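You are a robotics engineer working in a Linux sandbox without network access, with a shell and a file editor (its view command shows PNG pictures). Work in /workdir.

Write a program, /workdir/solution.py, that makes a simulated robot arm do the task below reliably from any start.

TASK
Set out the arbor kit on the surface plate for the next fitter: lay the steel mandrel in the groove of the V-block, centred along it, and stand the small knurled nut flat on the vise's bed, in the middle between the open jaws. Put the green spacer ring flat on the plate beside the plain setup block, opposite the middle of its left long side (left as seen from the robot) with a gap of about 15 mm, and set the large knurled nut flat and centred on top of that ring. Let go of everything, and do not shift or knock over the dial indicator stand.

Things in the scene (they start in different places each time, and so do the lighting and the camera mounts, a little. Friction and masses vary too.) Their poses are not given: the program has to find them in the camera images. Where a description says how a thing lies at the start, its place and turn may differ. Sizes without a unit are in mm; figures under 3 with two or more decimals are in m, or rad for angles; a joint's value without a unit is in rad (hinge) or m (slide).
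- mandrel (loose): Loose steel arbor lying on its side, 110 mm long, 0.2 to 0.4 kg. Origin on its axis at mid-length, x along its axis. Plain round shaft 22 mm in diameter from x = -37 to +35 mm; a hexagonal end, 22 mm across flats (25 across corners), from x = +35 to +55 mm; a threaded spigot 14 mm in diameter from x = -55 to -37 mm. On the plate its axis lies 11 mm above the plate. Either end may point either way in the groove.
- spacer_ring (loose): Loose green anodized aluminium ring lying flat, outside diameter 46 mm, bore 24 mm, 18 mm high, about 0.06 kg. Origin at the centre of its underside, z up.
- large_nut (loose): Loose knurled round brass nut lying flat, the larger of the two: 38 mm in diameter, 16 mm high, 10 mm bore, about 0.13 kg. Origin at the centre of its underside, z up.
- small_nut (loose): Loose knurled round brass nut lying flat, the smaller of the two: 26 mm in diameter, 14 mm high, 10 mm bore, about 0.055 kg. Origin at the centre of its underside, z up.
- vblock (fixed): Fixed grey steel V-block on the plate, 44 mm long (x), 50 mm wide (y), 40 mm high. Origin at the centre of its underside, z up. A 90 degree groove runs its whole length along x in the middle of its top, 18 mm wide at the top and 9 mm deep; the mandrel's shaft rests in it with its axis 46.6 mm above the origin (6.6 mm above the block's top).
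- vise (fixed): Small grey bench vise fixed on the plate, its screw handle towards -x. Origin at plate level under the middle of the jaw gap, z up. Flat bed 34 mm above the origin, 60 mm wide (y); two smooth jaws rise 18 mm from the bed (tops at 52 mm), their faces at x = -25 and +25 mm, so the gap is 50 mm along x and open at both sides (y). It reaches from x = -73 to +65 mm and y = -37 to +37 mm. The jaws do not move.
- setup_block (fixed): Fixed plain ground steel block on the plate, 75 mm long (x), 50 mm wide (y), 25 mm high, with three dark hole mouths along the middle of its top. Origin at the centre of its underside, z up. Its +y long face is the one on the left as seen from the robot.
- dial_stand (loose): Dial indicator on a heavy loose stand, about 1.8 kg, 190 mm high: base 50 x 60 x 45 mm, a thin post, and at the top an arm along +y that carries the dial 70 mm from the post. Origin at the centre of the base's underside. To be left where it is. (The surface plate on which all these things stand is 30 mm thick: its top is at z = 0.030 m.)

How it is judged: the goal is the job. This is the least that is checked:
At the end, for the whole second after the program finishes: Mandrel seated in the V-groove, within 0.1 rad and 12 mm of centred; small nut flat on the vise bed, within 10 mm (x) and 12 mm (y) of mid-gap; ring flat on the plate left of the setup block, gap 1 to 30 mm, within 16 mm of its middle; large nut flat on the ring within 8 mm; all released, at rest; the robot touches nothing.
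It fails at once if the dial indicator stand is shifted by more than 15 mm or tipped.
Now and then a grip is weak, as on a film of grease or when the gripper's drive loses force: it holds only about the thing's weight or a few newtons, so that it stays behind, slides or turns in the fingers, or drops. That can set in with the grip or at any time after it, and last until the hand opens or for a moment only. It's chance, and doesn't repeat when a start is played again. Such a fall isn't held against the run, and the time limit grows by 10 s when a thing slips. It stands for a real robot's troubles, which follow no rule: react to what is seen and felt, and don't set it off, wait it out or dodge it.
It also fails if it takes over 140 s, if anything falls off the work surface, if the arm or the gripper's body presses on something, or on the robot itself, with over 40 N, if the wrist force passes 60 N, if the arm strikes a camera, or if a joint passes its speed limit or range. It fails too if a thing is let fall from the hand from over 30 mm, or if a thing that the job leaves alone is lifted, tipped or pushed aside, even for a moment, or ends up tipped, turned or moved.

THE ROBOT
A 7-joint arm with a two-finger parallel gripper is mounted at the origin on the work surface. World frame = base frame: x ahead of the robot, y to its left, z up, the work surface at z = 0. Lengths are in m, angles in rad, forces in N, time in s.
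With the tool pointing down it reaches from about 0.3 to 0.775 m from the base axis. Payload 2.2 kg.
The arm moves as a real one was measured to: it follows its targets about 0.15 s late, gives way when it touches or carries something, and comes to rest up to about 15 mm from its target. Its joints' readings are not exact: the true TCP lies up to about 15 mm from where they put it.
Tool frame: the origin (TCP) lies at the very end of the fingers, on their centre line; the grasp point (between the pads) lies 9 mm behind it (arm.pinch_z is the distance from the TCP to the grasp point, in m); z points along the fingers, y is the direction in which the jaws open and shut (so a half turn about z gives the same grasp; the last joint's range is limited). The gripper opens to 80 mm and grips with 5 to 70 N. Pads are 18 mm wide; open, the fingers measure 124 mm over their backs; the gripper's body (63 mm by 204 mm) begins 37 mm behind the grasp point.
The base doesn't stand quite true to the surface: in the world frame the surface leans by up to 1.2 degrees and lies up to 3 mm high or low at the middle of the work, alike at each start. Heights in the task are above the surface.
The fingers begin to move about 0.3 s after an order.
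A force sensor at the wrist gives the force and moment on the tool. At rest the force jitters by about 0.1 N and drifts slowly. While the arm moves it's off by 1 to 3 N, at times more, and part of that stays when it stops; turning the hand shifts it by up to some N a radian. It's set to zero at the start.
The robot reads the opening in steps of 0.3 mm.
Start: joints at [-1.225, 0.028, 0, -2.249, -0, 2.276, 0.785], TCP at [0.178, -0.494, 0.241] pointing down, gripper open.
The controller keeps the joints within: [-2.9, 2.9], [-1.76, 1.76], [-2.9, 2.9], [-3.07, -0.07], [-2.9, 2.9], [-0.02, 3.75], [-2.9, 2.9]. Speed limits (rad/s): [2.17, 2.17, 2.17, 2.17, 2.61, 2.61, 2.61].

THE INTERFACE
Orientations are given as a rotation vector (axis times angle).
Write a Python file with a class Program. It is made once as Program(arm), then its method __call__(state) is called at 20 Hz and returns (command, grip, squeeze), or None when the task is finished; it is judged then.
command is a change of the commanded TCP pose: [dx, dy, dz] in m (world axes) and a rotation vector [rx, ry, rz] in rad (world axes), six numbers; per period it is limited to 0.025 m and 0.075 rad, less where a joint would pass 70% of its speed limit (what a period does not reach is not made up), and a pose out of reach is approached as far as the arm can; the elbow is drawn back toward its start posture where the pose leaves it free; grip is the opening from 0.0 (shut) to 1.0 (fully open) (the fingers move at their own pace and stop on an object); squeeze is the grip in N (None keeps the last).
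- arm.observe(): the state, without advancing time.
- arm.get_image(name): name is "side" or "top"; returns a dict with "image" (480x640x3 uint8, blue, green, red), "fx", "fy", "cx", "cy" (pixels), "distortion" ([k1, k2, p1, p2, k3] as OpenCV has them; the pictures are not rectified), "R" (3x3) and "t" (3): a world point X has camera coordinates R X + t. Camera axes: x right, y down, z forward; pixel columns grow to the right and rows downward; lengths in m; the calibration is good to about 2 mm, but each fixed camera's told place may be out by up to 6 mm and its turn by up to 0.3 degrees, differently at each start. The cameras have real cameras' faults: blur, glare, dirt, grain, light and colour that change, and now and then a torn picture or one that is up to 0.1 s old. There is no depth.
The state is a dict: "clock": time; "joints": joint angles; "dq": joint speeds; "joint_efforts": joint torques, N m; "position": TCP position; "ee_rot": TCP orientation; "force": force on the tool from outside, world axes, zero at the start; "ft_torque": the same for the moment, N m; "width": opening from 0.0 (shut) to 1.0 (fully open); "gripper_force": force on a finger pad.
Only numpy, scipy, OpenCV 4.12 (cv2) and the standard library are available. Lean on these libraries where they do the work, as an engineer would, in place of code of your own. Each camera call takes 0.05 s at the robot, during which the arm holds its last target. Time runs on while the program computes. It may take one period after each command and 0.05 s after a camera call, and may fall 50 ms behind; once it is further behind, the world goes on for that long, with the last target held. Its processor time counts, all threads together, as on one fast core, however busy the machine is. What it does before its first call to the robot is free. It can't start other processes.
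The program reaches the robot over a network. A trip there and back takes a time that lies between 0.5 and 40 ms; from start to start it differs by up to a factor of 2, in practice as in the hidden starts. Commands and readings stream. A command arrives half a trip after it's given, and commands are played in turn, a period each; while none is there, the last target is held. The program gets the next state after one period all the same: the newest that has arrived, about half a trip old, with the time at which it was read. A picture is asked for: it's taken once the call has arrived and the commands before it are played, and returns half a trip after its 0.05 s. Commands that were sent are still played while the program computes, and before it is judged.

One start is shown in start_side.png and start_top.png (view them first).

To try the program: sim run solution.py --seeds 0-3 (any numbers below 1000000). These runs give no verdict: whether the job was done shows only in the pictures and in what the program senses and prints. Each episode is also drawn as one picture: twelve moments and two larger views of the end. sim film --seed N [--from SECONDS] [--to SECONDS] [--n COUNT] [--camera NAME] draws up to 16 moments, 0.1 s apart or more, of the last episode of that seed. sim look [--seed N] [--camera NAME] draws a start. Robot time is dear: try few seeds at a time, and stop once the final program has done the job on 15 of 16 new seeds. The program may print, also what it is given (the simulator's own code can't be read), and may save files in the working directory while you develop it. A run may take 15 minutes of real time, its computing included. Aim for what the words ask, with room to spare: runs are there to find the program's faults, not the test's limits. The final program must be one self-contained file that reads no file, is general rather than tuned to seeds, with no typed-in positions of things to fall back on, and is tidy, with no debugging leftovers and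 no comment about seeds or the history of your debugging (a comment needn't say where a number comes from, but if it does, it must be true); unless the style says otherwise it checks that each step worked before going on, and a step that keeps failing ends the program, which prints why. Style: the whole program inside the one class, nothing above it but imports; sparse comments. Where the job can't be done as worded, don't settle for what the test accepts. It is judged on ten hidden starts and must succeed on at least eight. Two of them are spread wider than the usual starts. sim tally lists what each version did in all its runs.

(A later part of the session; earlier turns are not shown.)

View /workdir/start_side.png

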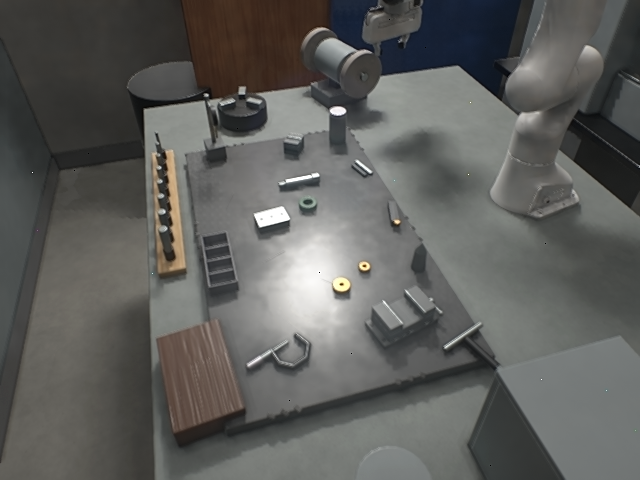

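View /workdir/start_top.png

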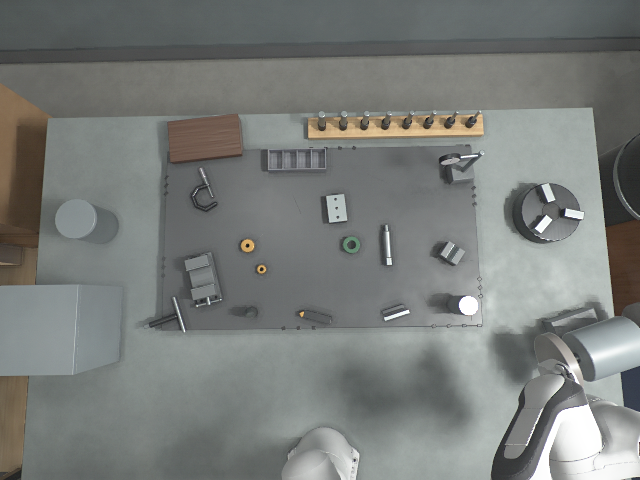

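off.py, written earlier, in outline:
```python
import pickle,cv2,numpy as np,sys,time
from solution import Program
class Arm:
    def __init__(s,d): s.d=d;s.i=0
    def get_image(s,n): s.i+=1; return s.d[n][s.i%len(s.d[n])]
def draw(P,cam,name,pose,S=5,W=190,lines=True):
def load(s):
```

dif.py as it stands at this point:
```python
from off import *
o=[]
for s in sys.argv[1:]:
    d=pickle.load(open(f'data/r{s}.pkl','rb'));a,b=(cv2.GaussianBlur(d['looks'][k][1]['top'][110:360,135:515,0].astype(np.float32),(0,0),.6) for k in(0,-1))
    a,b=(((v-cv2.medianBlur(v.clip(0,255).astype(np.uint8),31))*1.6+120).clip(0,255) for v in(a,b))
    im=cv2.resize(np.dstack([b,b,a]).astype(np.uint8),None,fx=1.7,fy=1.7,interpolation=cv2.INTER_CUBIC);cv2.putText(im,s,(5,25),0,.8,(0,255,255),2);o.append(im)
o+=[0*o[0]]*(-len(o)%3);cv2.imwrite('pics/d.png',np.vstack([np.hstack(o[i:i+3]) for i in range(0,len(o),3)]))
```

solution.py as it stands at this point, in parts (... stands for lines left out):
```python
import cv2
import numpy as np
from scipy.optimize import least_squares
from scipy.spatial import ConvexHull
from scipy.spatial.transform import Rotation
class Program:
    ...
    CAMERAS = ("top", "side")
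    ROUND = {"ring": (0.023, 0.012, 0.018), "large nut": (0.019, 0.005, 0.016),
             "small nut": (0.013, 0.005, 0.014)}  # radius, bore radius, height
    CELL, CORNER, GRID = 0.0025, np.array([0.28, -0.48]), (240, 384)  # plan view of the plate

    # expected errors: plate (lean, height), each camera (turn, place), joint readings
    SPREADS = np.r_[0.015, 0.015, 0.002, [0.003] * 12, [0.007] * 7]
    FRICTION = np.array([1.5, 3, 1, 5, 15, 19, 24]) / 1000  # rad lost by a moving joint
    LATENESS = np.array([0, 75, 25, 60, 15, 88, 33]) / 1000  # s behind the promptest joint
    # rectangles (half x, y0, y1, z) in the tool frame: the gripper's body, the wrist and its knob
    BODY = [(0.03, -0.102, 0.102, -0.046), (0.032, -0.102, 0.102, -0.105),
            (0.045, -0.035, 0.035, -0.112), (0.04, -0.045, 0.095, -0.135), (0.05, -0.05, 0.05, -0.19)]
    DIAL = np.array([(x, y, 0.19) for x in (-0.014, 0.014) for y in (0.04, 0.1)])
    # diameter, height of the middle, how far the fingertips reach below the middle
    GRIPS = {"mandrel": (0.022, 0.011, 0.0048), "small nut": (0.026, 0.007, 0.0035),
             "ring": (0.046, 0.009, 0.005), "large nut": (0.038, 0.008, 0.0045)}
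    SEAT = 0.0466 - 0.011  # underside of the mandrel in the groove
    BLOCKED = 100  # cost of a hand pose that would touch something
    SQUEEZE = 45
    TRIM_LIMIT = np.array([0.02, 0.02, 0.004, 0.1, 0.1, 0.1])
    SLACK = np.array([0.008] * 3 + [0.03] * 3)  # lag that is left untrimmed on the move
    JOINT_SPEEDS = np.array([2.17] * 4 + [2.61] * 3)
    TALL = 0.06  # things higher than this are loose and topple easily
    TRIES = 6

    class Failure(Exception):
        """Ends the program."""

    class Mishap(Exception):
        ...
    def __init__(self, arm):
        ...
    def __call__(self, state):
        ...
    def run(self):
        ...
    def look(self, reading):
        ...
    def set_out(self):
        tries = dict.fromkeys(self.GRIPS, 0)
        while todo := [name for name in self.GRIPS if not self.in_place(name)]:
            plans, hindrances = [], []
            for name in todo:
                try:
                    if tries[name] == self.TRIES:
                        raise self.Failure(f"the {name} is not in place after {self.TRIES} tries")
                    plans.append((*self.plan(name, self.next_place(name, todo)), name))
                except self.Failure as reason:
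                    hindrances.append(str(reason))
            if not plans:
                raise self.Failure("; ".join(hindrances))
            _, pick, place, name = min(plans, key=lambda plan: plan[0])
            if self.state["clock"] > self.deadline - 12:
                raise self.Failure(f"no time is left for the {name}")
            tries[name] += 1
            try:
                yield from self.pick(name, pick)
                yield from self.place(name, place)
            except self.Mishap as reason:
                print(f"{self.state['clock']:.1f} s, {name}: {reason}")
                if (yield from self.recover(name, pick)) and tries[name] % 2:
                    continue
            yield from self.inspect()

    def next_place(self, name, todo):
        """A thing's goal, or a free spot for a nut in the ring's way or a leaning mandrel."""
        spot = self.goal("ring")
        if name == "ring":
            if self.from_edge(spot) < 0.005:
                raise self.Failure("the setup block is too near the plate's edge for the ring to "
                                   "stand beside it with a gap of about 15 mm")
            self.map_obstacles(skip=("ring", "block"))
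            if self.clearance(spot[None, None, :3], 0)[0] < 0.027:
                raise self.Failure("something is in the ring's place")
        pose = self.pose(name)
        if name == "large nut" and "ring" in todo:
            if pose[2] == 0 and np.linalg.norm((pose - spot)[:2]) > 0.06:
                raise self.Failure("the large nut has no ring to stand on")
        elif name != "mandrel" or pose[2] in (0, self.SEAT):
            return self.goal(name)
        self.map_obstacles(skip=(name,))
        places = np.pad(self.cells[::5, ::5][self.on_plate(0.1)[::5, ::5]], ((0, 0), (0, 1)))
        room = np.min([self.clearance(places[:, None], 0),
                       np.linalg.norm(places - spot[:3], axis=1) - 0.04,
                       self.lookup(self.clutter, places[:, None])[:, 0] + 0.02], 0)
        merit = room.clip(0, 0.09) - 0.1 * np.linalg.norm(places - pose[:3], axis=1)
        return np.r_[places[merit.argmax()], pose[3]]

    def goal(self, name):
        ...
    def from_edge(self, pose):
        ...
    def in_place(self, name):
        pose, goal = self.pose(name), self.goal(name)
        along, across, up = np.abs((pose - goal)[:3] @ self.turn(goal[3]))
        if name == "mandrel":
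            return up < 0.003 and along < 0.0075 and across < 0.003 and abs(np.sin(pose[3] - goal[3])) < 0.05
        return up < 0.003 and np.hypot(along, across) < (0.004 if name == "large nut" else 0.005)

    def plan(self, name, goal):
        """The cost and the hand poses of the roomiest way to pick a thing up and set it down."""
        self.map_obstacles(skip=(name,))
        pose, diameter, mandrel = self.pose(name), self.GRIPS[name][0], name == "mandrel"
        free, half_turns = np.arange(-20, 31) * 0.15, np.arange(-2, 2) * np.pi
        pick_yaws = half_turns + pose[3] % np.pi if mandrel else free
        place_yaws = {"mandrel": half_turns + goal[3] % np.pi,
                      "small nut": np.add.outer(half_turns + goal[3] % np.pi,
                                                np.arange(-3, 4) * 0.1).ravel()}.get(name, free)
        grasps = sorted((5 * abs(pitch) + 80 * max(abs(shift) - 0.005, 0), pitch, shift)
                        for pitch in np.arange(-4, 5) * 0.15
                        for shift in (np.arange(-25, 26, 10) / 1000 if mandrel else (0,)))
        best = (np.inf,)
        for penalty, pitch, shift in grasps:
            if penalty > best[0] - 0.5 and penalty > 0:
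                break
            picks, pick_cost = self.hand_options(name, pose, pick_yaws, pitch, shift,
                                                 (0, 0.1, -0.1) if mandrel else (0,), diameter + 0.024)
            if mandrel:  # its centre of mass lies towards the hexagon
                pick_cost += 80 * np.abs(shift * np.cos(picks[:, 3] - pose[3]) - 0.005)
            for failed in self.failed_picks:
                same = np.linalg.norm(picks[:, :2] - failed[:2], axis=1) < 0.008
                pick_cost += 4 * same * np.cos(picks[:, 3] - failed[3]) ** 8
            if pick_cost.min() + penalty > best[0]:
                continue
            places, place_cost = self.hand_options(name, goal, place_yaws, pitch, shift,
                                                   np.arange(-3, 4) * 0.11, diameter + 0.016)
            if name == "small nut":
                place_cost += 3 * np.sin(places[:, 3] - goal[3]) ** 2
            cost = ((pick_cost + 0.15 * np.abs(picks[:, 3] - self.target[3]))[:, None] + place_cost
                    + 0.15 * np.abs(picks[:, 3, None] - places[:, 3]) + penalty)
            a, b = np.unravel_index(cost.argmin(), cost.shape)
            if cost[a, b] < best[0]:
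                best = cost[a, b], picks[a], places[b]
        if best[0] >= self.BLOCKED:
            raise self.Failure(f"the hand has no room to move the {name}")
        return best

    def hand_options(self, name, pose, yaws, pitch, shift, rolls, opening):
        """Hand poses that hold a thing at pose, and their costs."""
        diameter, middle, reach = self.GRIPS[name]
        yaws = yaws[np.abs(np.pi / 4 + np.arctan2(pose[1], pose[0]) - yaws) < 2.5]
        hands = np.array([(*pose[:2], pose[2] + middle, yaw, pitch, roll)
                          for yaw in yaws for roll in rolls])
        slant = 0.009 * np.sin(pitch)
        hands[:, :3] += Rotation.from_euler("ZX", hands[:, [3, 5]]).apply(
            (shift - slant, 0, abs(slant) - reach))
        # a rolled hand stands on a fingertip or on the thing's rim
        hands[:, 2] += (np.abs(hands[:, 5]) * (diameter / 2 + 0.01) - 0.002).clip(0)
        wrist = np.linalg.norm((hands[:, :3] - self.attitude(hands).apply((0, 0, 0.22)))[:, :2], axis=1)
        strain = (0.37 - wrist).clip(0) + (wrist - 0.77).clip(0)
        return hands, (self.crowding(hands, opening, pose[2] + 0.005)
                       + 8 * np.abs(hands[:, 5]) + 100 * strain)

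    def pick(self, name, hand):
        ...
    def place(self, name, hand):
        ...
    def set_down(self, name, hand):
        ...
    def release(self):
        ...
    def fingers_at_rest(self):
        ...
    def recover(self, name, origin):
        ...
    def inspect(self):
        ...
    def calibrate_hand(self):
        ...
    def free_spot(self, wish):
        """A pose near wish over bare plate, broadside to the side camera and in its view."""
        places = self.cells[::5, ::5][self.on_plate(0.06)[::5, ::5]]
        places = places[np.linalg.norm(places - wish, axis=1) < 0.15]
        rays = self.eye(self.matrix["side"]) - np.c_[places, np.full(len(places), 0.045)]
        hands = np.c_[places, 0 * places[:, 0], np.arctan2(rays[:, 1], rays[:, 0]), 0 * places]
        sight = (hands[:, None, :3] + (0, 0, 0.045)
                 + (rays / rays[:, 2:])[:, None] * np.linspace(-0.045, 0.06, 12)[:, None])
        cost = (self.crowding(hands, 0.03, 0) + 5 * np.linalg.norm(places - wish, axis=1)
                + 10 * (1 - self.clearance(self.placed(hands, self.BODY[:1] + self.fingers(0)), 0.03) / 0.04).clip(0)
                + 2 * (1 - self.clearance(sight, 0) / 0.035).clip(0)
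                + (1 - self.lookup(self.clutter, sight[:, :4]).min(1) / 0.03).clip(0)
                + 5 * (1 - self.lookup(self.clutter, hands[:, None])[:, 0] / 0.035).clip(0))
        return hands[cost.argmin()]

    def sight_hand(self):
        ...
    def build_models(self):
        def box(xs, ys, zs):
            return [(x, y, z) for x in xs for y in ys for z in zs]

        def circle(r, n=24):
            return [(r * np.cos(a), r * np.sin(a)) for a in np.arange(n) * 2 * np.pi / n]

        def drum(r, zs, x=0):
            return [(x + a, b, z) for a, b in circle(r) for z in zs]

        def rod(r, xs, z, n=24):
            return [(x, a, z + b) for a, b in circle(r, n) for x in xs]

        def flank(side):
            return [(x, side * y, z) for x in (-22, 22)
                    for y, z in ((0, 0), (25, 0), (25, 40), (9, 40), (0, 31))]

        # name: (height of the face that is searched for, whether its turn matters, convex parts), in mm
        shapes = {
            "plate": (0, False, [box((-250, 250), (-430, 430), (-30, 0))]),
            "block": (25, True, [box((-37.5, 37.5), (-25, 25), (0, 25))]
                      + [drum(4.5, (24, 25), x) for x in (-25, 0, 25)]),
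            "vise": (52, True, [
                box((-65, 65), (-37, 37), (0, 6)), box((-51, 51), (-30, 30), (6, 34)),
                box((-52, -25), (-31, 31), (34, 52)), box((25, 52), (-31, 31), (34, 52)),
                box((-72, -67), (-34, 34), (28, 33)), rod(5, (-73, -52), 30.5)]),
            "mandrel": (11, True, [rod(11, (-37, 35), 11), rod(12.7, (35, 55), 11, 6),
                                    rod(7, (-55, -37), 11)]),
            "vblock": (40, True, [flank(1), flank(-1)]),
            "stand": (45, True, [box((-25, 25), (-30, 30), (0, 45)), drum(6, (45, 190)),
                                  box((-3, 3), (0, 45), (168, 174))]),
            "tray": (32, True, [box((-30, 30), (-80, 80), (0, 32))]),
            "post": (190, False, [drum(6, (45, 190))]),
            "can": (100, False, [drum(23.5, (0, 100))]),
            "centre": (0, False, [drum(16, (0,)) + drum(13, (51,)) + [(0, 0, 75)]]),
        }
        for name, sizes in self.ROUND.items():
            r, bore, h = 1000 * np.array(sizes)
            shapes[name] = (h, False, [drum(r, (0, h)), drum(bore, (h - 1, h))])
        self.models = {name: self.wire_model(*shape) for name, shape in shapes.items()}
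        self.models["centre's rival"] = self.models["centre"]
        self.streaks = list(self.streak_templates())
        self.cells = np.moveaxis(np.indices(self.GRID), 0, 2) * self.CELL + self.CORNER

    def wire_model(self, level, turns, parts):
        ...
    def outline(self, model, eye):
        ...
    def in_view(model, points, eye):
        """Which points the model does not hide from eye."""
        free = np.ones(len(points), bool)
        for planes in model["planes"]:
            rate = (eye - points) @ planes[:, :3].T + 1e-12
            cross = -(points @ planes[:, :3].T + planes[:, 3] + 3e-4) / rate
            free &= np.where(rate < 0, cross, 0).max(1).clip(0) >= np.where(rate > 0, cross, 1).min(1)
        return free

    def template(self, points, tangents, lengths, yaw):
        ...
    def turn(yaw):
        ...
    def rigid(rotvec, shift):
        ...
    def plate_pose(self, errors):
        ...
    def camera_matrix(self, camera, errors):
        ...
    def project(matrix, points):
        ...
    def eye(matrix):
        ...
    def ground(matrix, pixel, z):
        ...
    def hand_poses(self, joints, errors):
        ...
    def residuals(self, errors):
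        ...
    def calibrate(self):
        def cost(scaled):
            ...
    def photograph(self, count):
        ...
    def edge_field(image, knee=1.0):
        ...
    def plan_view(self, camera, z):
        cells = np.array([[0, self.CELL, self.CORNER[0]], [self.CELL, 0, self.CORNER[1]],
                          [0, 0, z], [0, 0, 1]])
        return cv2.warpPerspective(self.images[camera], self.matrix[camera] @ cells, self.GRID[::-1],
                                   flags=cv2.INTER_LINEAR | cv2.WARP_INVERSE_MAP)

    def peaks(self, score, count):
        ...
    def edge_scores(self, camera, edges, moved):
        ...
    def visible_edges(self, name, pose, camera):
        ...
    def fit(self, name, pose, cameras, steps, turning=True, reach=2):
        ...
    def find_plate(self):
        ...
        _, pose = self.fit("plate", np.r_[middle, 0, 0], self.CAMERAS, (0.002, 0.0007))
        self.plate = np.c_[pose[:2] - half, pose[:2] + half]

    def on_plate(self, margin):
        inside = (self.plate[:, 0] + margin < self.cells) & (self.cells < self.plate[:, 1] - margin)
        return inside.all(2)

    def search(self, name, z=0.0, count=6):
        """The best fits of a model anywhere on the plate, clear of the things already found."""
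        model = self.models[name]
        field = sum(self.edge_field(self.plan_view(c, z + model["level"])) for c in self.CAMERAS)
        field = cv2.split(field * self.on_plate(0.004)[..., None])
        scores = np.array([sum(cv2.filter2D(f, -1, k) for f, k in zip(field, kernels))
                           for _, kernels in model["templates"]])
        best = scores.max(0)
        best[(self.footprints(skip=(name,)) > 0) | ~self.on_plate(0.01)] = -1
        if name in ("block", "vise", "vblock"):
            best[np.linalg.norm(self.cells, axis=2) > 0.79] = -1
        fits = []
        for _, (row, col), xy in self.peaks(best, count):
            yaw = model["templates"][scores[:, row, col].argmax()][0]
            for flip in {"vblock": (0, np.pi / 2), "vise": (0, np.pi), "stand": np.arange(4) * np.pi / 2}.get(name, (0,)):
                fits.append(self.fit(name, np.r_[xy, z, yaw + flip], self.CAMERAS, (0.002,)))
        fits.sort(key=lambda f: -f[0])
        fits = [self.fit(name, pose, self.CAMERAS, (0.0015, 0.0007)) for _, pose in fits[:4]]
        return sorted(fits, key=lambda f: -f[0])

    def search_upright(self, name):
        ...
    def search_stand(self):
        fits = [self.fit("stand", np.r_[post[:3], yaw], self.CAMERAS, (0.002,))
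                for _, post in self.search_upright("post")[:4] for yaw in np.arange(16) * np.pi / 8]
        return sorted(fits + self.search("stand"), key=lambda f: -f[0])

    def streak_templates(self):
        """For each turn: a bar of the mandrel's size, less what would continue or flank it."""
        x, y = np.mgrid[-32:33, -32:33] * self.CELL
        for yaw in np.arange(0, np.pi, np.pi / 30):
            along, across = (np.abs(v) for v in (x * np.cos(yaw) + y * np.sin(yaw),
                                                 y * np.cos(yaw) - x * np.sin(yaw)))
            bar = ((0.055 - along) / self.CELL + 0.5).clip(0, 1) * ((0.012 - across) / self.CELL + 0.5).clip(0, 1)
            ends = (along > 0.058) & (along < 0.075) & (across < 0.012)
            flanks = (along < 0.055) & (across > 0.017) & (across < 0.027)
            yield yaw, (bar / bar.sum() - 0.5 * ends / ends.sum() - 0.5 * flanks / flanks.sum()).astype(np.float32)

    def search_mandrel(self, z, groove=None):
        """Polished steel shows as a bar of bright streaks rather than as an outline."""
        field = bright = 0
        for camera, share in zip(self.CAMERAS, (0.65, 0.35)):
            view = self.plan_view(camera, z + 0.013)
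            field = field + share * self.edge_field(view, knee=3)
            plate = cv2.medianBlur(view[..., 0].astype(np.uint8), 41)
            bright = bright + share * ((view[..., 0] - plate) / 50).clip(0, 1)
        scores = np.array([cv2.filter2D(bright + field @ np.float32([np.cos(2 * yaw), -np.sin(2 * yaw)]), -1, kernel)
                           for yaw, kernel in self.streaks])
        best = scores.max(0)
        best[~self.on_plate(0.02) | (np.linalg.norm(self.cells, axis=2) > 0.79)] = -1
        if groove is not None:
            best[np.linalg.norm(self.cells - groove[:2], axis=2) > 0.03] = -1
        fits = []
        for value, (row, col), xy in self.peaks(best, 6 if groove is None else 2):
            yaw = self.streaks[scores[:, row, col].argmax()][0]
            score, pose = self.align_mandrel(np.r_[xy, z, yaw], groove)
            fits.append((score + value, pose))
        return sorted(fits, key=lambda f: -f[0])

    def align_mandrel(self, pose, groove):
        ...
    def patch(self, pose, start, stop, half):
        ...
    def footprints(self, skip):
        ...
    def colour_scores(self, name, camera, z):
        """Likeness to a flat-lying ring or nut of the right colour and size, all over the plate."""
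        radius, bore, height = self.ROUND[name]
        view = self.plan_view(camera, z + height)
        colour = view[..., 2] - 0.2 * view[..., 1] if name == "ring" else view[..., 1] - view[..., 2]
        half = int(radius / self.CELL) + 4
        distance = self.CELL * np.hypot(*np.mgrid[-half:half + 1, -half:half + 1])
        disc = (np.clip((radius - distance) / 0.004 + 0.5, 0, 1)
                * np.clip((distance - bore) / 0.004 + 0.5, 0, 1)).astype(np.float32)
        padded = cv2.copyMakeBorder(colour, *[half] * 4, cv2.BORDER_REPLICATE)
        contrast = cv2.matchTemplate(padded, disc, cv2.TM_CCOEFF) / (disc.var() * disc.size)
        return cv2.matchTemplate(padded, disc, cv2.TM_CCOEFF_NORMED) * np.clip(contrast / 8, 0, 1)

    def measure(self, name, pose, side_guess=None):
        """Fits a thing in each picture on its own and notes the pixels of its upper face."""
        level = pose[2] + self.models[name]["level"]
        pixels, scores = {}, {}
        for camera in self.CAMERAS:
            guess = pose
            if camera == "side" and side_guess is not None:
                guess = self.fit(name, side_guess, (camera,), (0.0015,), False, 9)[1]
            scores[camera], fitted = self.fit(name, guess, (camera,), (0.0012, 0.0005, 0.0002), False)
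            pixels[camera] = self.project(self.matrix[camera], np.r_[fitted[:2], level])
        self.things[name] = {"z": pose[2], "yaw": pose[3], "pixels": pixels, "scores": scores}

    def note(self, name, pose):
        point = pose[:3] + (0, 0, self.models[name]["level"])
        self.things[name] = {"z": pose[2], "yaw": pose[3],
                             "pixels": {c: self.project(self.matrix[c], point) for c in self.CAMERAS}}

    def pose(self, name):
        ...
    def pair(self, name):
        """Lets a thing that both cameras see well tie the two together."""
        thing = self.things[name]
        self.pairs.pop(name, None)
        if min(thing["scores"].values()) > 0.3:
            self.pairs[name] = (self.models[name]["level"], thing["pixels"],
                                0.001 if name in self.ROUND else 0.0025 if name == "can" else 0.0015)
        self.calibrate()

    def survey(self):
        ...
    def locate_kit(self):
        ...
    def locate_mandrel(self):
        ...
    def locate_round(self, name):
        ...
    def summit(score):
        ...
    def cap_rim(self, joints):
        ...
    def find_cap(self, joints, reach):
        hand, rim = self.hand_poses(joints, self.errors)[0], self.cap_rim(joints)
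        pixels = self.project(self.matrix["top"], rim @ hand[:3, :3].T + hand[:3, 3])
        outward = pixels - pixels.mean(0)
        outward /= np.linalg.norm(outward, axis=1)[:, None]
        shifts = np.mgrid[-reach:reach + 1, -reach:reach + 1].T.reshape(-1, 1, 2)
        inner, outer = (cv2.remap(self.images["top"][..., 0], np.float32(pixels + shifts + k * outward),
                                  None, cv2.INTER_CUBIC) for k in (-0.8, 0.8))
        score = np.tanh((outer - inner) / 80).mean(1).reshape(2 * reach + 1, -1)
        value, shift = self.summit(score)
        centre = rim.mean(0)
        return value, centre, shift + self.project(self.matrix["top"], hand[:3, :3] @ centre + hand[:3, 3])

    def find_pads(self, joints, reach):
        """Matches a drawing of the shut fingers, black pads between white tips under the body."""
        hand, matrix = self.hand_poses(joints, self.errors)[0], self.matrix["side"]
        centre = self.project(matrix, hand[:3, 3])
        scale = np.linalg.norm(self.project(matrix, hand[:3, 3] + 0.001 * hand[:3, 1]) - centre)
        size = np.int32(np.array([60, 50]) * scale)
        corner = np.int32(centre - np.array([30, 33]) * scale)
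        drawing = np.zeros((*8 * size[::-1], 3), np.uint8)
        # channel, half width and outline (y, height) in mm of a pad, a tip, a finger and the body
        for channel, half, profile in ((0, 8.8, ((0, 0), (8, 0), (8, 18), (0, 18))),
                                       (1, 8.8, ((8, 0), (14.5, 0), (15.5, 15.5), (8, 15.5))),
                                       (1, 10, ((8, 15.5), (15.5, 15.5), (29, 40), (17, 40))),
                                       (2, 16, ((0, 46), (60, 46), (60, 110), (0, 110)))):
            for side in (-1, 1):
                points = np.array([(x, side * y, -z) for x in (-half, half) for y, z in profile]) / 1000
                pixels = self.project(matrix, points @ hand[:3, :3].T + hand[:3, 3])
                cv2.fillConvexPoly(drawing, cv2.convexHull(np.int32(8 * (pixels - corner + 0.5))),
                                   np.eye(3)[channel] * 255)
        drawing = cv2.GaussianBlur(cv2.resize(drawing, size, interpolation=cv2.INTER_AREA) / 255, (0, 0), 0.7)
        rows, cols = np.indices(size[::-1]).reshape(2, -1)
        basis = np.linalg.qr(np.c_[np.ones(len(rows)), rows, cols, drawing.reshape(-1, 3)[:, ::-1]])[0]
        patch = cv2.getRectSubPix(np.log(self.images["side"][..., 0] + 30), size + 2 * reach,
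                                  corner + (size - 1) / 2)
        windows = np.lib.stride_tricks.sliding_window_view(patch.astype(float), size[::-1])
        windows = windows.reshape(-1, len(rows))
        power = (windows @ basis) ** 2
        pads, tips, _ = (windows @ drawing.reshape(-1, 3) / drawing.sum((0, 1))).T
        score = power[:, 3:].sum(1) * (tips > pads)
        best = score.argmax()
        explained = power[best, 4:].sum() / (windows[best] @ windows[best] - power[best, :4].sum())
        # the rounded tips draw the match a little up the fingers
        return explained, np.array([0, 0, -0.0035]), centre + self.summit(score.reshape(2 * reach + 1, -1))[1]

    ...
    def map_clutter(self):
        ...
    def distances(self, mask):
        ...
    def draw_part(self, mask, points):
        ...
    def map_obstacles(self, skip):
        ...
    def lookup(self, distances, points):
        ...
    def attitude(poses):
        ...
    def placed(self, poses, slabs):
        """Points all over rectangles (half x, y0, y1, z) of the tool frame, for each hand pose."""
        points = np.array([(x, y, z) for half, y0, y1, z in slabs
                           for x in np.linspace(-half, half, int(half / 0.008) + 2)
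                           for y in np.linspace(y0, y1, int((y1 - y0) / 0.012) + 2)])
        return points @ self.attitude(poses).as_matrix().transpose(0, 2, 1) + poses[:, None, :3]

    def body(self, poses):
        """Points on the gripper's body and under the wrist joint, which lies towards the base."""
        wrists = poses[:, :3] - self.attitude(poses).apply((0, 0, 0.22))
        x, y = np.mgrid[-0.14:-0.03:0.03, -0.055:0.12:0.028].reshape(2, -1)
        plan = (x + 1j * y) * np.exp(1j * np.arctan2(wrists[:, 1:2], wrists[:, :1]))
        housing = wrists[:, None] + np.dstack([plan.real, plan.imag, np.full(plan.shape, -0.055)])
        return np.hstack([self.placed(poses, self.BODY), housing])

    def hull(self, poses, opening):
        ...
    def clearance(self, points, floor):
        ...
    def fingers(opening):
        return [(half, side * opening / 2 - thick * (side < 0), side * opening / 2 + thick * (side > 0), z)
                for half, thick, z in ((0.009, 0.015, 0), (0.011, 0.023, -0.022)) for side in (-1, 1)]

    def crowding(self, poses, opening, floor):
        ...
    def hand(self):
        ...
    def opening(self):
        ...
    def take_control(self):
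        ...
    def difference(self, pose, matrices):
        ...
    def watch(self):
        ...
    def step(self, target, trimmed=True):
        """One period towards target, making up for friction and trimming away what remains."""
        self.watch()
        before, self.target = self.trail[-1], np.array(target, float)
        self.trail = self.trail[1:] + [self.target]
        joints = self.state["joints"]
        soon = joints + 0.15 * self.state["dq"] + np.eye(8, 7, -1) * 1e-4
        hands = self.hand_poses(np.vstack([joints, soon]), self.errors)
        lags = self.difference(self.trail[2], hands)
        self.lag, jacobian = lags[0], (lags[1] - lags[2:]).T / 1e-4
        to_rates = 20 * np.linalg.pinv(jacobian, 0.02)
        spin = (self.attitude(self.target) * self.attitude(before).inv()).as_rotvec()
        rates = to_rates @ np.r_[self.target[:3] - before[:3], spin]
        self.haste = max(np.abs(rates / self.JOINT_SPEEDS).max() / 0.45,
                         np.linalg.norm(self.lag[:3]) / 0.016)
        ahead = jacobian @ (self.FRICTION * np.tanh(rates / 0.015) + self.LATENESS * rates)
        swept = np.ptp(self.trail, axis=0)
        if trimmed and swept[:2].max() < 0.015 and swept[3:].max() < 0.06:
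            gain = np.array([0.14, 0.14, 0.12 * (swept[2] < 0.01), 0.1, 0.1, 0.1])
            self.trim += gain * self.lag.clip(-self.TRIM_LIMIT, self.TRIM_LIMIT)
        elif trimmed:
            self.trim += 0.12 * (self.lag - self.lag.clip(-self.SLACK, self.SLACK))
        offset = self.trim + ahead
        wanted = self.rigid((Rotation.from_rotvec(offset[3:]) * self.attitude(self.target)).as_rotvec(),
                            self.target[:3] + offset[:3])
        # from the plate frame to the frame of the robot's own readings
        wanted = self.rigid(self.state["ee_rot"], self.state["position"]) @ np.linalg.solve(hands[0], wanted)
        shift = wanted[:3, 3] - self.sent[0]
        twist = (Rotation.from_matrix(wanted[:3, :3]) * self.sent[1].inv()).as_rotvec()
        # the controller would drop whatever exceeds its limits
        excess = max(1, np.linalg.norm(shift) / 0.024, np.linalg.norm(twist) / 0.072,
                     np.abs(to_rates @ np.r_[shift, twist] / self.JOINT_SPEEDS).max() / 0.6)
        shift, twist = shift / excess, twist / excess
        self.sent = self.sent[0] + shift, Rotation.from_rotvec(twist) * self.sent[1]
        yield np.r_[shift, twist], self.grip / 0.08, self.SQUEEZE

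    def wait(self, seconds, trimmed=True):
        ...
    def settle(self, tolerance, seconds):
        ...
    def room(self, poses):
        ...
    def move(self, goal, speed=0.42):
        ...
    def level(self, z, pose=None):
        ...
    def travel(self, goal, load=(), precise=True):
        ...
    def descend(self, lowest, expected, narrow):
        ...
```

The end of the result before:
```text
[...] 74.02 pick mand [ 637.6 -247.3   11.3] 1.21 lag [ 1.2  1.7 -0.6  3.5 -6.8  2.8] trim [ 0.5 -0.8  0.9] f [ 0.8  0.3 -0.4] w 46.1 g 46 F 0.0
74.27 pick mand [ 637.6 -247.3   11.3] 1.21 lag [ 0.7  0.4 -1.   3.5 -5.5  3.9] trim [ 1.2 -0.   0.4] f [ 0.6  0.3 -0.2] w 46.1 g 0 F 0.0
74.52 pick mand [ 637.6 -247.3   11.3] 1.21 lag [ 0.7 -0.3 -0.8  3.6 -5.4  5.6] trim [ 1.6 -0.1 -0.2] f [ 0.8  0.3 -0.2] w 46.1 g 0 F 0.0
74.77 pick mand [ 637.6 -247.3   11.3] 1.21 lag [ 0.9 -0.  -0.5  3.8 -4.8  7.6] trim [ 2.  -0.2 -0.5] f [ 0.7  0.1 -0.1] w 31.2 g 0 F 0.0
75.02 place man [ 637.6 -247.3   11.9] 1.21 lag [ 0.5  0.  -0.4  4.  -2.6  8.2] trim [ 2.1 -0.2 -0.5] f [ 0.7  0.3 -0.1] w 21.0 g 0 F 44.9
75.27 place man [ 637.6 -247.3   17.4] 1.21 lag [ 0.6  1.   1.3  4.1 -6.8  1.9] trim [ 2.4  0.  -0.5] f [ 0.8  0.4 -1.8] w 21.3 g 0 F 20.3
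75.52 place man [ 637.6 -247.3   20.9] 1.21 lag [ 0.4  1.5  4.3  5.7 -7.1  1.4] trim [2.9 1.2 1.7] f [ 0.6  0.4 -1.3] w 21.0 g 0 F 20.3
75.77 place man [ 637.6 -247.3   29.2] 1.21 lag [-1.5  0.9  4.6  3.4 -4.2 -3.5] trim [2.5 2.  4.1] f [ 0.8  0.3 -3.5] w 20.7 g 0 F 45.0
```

```bash
cd /workdir && export OMP_NUM_THREADS=1 OPENBLAS_NUM_THREADS=1 && cat > e3.py <<'E'
exec(open('ed.py').read())
rep('''                    plans.append((*self.plan(name, self.next_place(name, todo)), name))
''','''                    cost, pick, place = self.plan(name, self.next_place(name, todo))
                    plans.append((cost + 15 * self.hems_in(name, todo), pick, place, name))
''')
rep('''    def next_place(self''','''    def hems_in(self, name, todo):
        """Whether a thing, once in its place, would crowd the hand in the jobs that remain."""
        reach = {"mandrel": 0.16, "ring": 0.09}.get(name, 0)
        return any(np.linalg.norm((self.goal(name) - spot)[:2]) < reach
                   for other in todo if other != name
                   for spot in (self.pose(other), self.goal(other)))

    def next_place(self''')
rep('''            (0.045, -0.035, 0.035, -0.112), (0.04, -0.045, 0.095, -0.135), (0.05, -0.05, 0.05, -0.19)]''','''            (0.045, -0.035, 0.035, -0.112), (0.04, -0.045, 0.095, -0.135),
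            (0.05, -0.05, 0.05, -0.19)]''')
rep('''            return up < 0.003 and along < 0.0075 and across < 0.003 and abs(np.sin(pose[3] - goal[3])) < 0.05''','''            askew = abs(np.sin(pose[3] - goal[3]))
            return up < 0.003 and along < 0.0075 and across < 0.003 and askew < 0.05''')
rep('''            picks, pick_cost = self.hand_options(name, pose, pick_yaws, pitch, shift,
                                                 (0, 0.1, -0.1) if mandrel else (0,), diameter + 0.024)''','''            picks, pick_cost = self.hand_options(
                name, pose, pick_yaws, pitch, shift, (0, 0.1, -0.1) if mandrel else (0,), 0.024)''')
rep('''            places, place_cost = self.hand_options(name, goal, place_yaws, pitch, shift,
                                                   np.arange(-3, 4) * 0.11, diameter + 0.016)''','''            places, place_cost = self.hand_options(
                name, goal, place_yaws, pitch, shift, np.arange(-3, 4) * 0.11, 0.016)''')
rep('''        pose, diameter, mandrel = self.pose(name), self.GRIPS[name][0], name == "mandrel"''','''        pose, mandrel = self.pose(name), name == "mandrel"''')
rep('rolls, opening):','rolls, play):')
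rep('''        """Hand poses that hold a thing at pose, and their costs."""''','''        """Hand poses that hold a thing at pose, and their costs with the fingers open by play."""''')
rep('self.crowding(hands, opening, pose[2] + 0.005)','self.crowding(hands, diameter + play, pose[2] + 0.005)')
rep('''        wrist = np.linalg.norm((hands[:, :3] - self.attitude(hands).apply((0, 0, 0.22)))[:, :2], axis=1)''','''        wrist = np.linalg.norm(self.wrists(hands)[:, :2], axis=1)''')
rep('''        wrists = poses[:, :3] - self.attitude(poses).apply((0, 0, 0.22))
''','''        wrists = self.wrists(poses)
''')
rep('''    def body(self''','''    def wrists(self, poses):
        return poses[:, :3] - self.attitude(poses).apply((0, 0, 0.22))

    def body(self''')
rep('''        cost = (self.crowding(hands, 0.03, 0) + 5''','''        room = self.clearance(self.placed(hands, self.BODY[:1] + self.fingers(0)), 0.03)
        cost = (self.crowding(hands, 0.03, 0) + 5''')
rep('''(1 - self.clearance(self.placed(hands, self.BODY[:1] + self.fingers(0)), 0.03) / 0.04)''','(1 - room / 0.04)')
rep('''        # name: (height of the face that is searched for, whether its turn matters, convex parts), in mm''','''        # height of the face that is searched for, whether its turn matters, convex parts; in mm''')
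rep('''                                    rod(7, (-55''','''                                   rod(7, (-55''')
rep('''                                  box((-3, 3)''','''                                 box((-3, 3)''')
rep('''            free &= np.where(rate < 0, cross, 0).max(1).clip(0) >= np.where(rate > 0, cross, 1).min(1)''','''            entry = np.where(rate < 0, cross, 0).max(1).clip(0)
            free &= entry >= np.where(rate > 0, cross, 1).min(1)''')
rep('''        return cv2.warpPerspective(self.images[camera], self.matrix[camera] @ cells, self.GRID[::-1],
                                   flags=cv2''','''        return cv2.warpPerspective(self.images[camera], self.matrix[camera] @ cells,
                                   self.GRID[::-1], flags=cv2''')
rep('''        fits = []
        for _, (row, col), xy in self.peaks(best, count):''','''        flips, fits = {"vblock": (0, 1), "vise": (0, 2), "stand": range(4)}.get(name, (0,)), []
        for _, (row, col), xy in self.peaks(best, 6):''')
rep('''            for flip in {"vblock": (0, np.pi / 2), "vise": (0, np.pi), "stand": np.arange(4) * np.pi / 2}.get(name, (0,)):
                fits.append(self.fit(name, np.r_[xy, z, yaw + flip], self.CAMERAS, (0.002,)))''','''            fits += [self.fit(name, np.r_[xy, 0, yaw + flip * np.pi / 2], self.CAMERAS, (0.002,))
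                     for flip in flips]''')
rep('def search(self, name, z=0.0, count=6):','def search(self, name):')
rep('self.plan_view(c, z + model["level"])','self.plan_view(c, model["level"])')
rep('''                for _, post in self.search_upright("post")[:4] for yaw in''','''                for _, post in self.search_upright("post")[:4]
                for yaw in''')
rep('''            bar = ((0.055 - along) / self.CELL + 0.5).clip(0, 1) * ((0.012 - across) / self.CELL + 0.5).clip(0, 1)''','''            bar = (((0.055 - along) / self.CELL + 0.5).clip(0, 1)
                   * ((0.012 - across) / self.CELL + 0.5).clip(0, 1))''')
rep('''            yield yaw, (bar / bar.sum() - 0.5 * ends / ends.sum() - 0.5 * flanks / flanks.sum()).astype(np.float32)''','''            yield yaw, np.float32(bar / bar.sum() - (ends / ends.sum() + flanks / flanks.sum()) / 2)''')
rep('''        scores = np.array([cv2.filter2D(bright + field @ np.float32([np.cos(2 * yaw), -np.sin(2 * yaw)]), -1, kernel)
                           for yaw, kernel in self.streaks])''','''        scores = np.array([
            cv2.filter2D(bright + field @ np.float32([np.cos(2 * yaw), -np.sin(2 * yaw)]), -1, bar)
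            for yaw, bar in self.streaks])''')
rep('''        colour = view[..., 2] - 0.2 * view[..., 1] if name == "ring" else view[..., 1] - view[..., 2]''','''        yellow, green = view[..., 1], view[..., 2]
        colour = green - 0.2 * yellow if name == "ring" else yellow - green''')
rep('''            scores[camera], fitted = self.fit(name, guess, (camera,), (0.0012, 0.0005, 0.0002), False)
            pixels[camera] = self.project(self.matrix[camera], np.r_[fitted[:2], level])''','''            scores[camera], fit = self.fit(name, guess, (camera,), (0.0012, 0.0005, 0.0002), False)
            pixels[camera] = self.project(self.matrix[camera], np.r_[fit[:2], level])''')
rep('''        self.things[name] = {"z": pose[2], "yaw": pose[3],
                             "pixels": {c: self.project(self.matrix[c], point) for c in self.CAMERAS}}''','''        pixels = {camera: self.project(self.matrix[camera], point) for camera in self.CAMERAS}
        self.things[name] = {"z": pose[2], "yaw": pose[3], "pixels": pixels}''')
rep('''            self.pairs[name] = (self.models[name]["level"], thing["pixels"],
                                0.001 if name in self.ROUND else 0.0025 if name == "can" else 0.0015)''','''            spread = 0.001 if name in self.ROUND else 0.0025 if name == "can" else 0.0015
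            self.pairs[name] = self.models[name]["level"], thing["pixels"], spread''')
rep('''        inner, outer = (cv2.remap(self.images["top"][..., 0], np.float32(pixels + shifts + k * outward),
                                  None, cv2.INTER_CUBIC) for k in (-0.8, 0.8))''','''        image = self.images["top"][..., 0]
        inner, outer = (cv2.remap(image, np.float32(pixels + shifts + k * outward), None,
                                  cv2.INTER_CUBIC) for k in (-0.8, 0.8))''')
rep('''        return value, centre, shift + self.project(self.matrix["top"], hand[:3, :3] @ centre + hand[:3, 3])''','''        expected = self.project(self.matrix["top"], hand[:3, :3] @ centre + hand[:3, 3])
        return value, centre, expected + shift''')
rep('''                points = np.array([(x, side * y, -z) for x in (-half, half) for y, z in profile]) / 1000
                pixels = self.project(matrix, points @''','''                points = np.array([(x, side * y, -z) for x in (-half, half) for y, z in profile])
                pixels = self.project(matrix, points / 1000 @''')
rep('''        drawing = cv2.GaussianBlur(cv2.resize(drawing, size, interpolation=cv2.INTER_AREA) / 255, (0, 0), 0.7)
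''','''        drawing = cv2.resize(drawing, size, interpolation=cv2.INTER_AREA) / 255
        drawing = cv2.GaussianBlur(drawing, (0, 0), 0.7).reshape(-1, 3)
''')
rep('drawing.reshape(-1, 3)[:, ::-1]','drawing[:, ::-1]')
rep('drawing.reshape(-1, 3) / drawing.sum((0, 1))','drawing / drawing.sum(0)')
rep('''        # the rounded tips draw the match a little up the fingers
        return explained, np.array([0, 0, -0.0035]), centre + self.summit(score.reshape(2 * reach + 1, -1))[1]''','''        shift = self.summit(score.reshape(2 * reach + 1, -1))[1]
        # the match sits a little up the fingers
        return explained, np.array([0, 0, -0.0035]), centre + shift''')
rep('''        return [(half, side * opening / 2 - thick * (side < 0), side * opening / 2 + thick * (side > 0), z)
                for half, thick, z in ((0.009, 0.015, 0), (0.011, 0.023, -0.022)) for side in (-1, 1)]''','''        return [(half, *sorted((side * opening / 2, side * (opening / 2 + thick))), z)
                for half, thick, z in ((0.009, 0.015, 0), (0.011, 0.023, -0.022))
                for side in (-1, 1)]''')
rep('''        wanted = self.rigid((Rotation.from_rotvec(offset[3:]) * self.attitude(self.target)).as_rotvec(),
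                            self.target[:3] + offset[:3])
''','''        attitude = Rotation.from_rotvec(offset[3:]) * self.attitude(self.target)
        wanted = self.rigid(attitude.as_rotvec(), self.target[:3] + offset[:3])
''')
rep('''        wanted = self.rigid(self.state["ee_rot"], self.state["position"]) @ np.linalg.solve(hands[0], wanted)''','''        reading = self.rigid(self.state["ee_rot"], self.state["position"])
        wanted = reading @ np.linalg.solve(hands[0], wanted)''')
rep("# things higher than this are loose and topple easily","# things higher than this topple easily")
save()
E
python3 e3.py; awk 'length>100{print FILENAME": "FNR": "$0}' solution.py; python3 -m pyflakes solution.py; cat > sc.py <<'E'
from off import *
for s in sys.argv[1:]:
    d=pickle.load(open(f'data/r{s}.pkl','rb'));P=Program(None);P.told=d['told'];P.errors=d['errors'];P.matrix={c:P.camera_matrix(c,P.errors) for c in P.CAMERAS};o=''
    for t,im,n in d['looks']:
        if n<5: continue
        P.images={k:v.astype(np.float32) for k,v in im.items()}
        o+=' |'+''.join(' %.2f'%next(P.peaks(P.colour_scores(k,'top',.015),1))[0] for k in P.ROUND)
    print(s,o)
E
python3 sc.py 2 5 6 7 8 19 21 40 58
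```

```text
solution.py: 949:         cv2.fillConvexPoly(mask, cv2.convexHull(cells[:, ::-1].round().astype(np.int32)), 1, shift=4)
solution.py: 1145:             if patience and np.linalg.norm(self.lag[:2]) > 0.003 + 0.3 * max(self.target[2] - narrow, 0):
2  | 0.95 0.96 0.94 | 0.97 0.96 0.94 | 0.96 0.96 0.95 | 0.11 0.96 0.94 | 0.11 0.96 0.94 | 0.13 0.96 0.96
5  | 0.96 0.96 0.93
6  | 0.95 0.96 0.92 | 0.93 0.96 0.93 | 0.95 0.96 0.93 | 0.92 0.96 0.94 | 0.12 0.96 0.94
7  | 0.98 0.97 0.88
8  | 0.94 0.97 0.95 | 0.94 0.97 0.96 | 0.97 0.97 0.97 | 0.09 0.97 0.96 | 0.09 0.97 0.96
19  | 0.98 0.95 0.93 | 0.98 0.95 0.96 | 0.96 0.95 0.96 | 0.12 0.97 0.96 | 0.12 0.97 0.96
21  | 0.96 0.95 0.96 | 0.96 0.95 0.96 | 0.95 0.95 0.96 | 0.95 0.95 0.93 | 0.98 0.95 0.93 | 0.10 0.96 0.93
40  | 0.98 0.97 0.94 | 0.98 0.97 0.94 | 0.98 0.97 0.89 | 0.97 0.97 0.90
58  | 0.95 0.97 0.96 | 0.98 0.97 0.96 | 0.19 0.96 0.96 | 0.18 0.96 0.96 | 0.19 0.96 0.93
```

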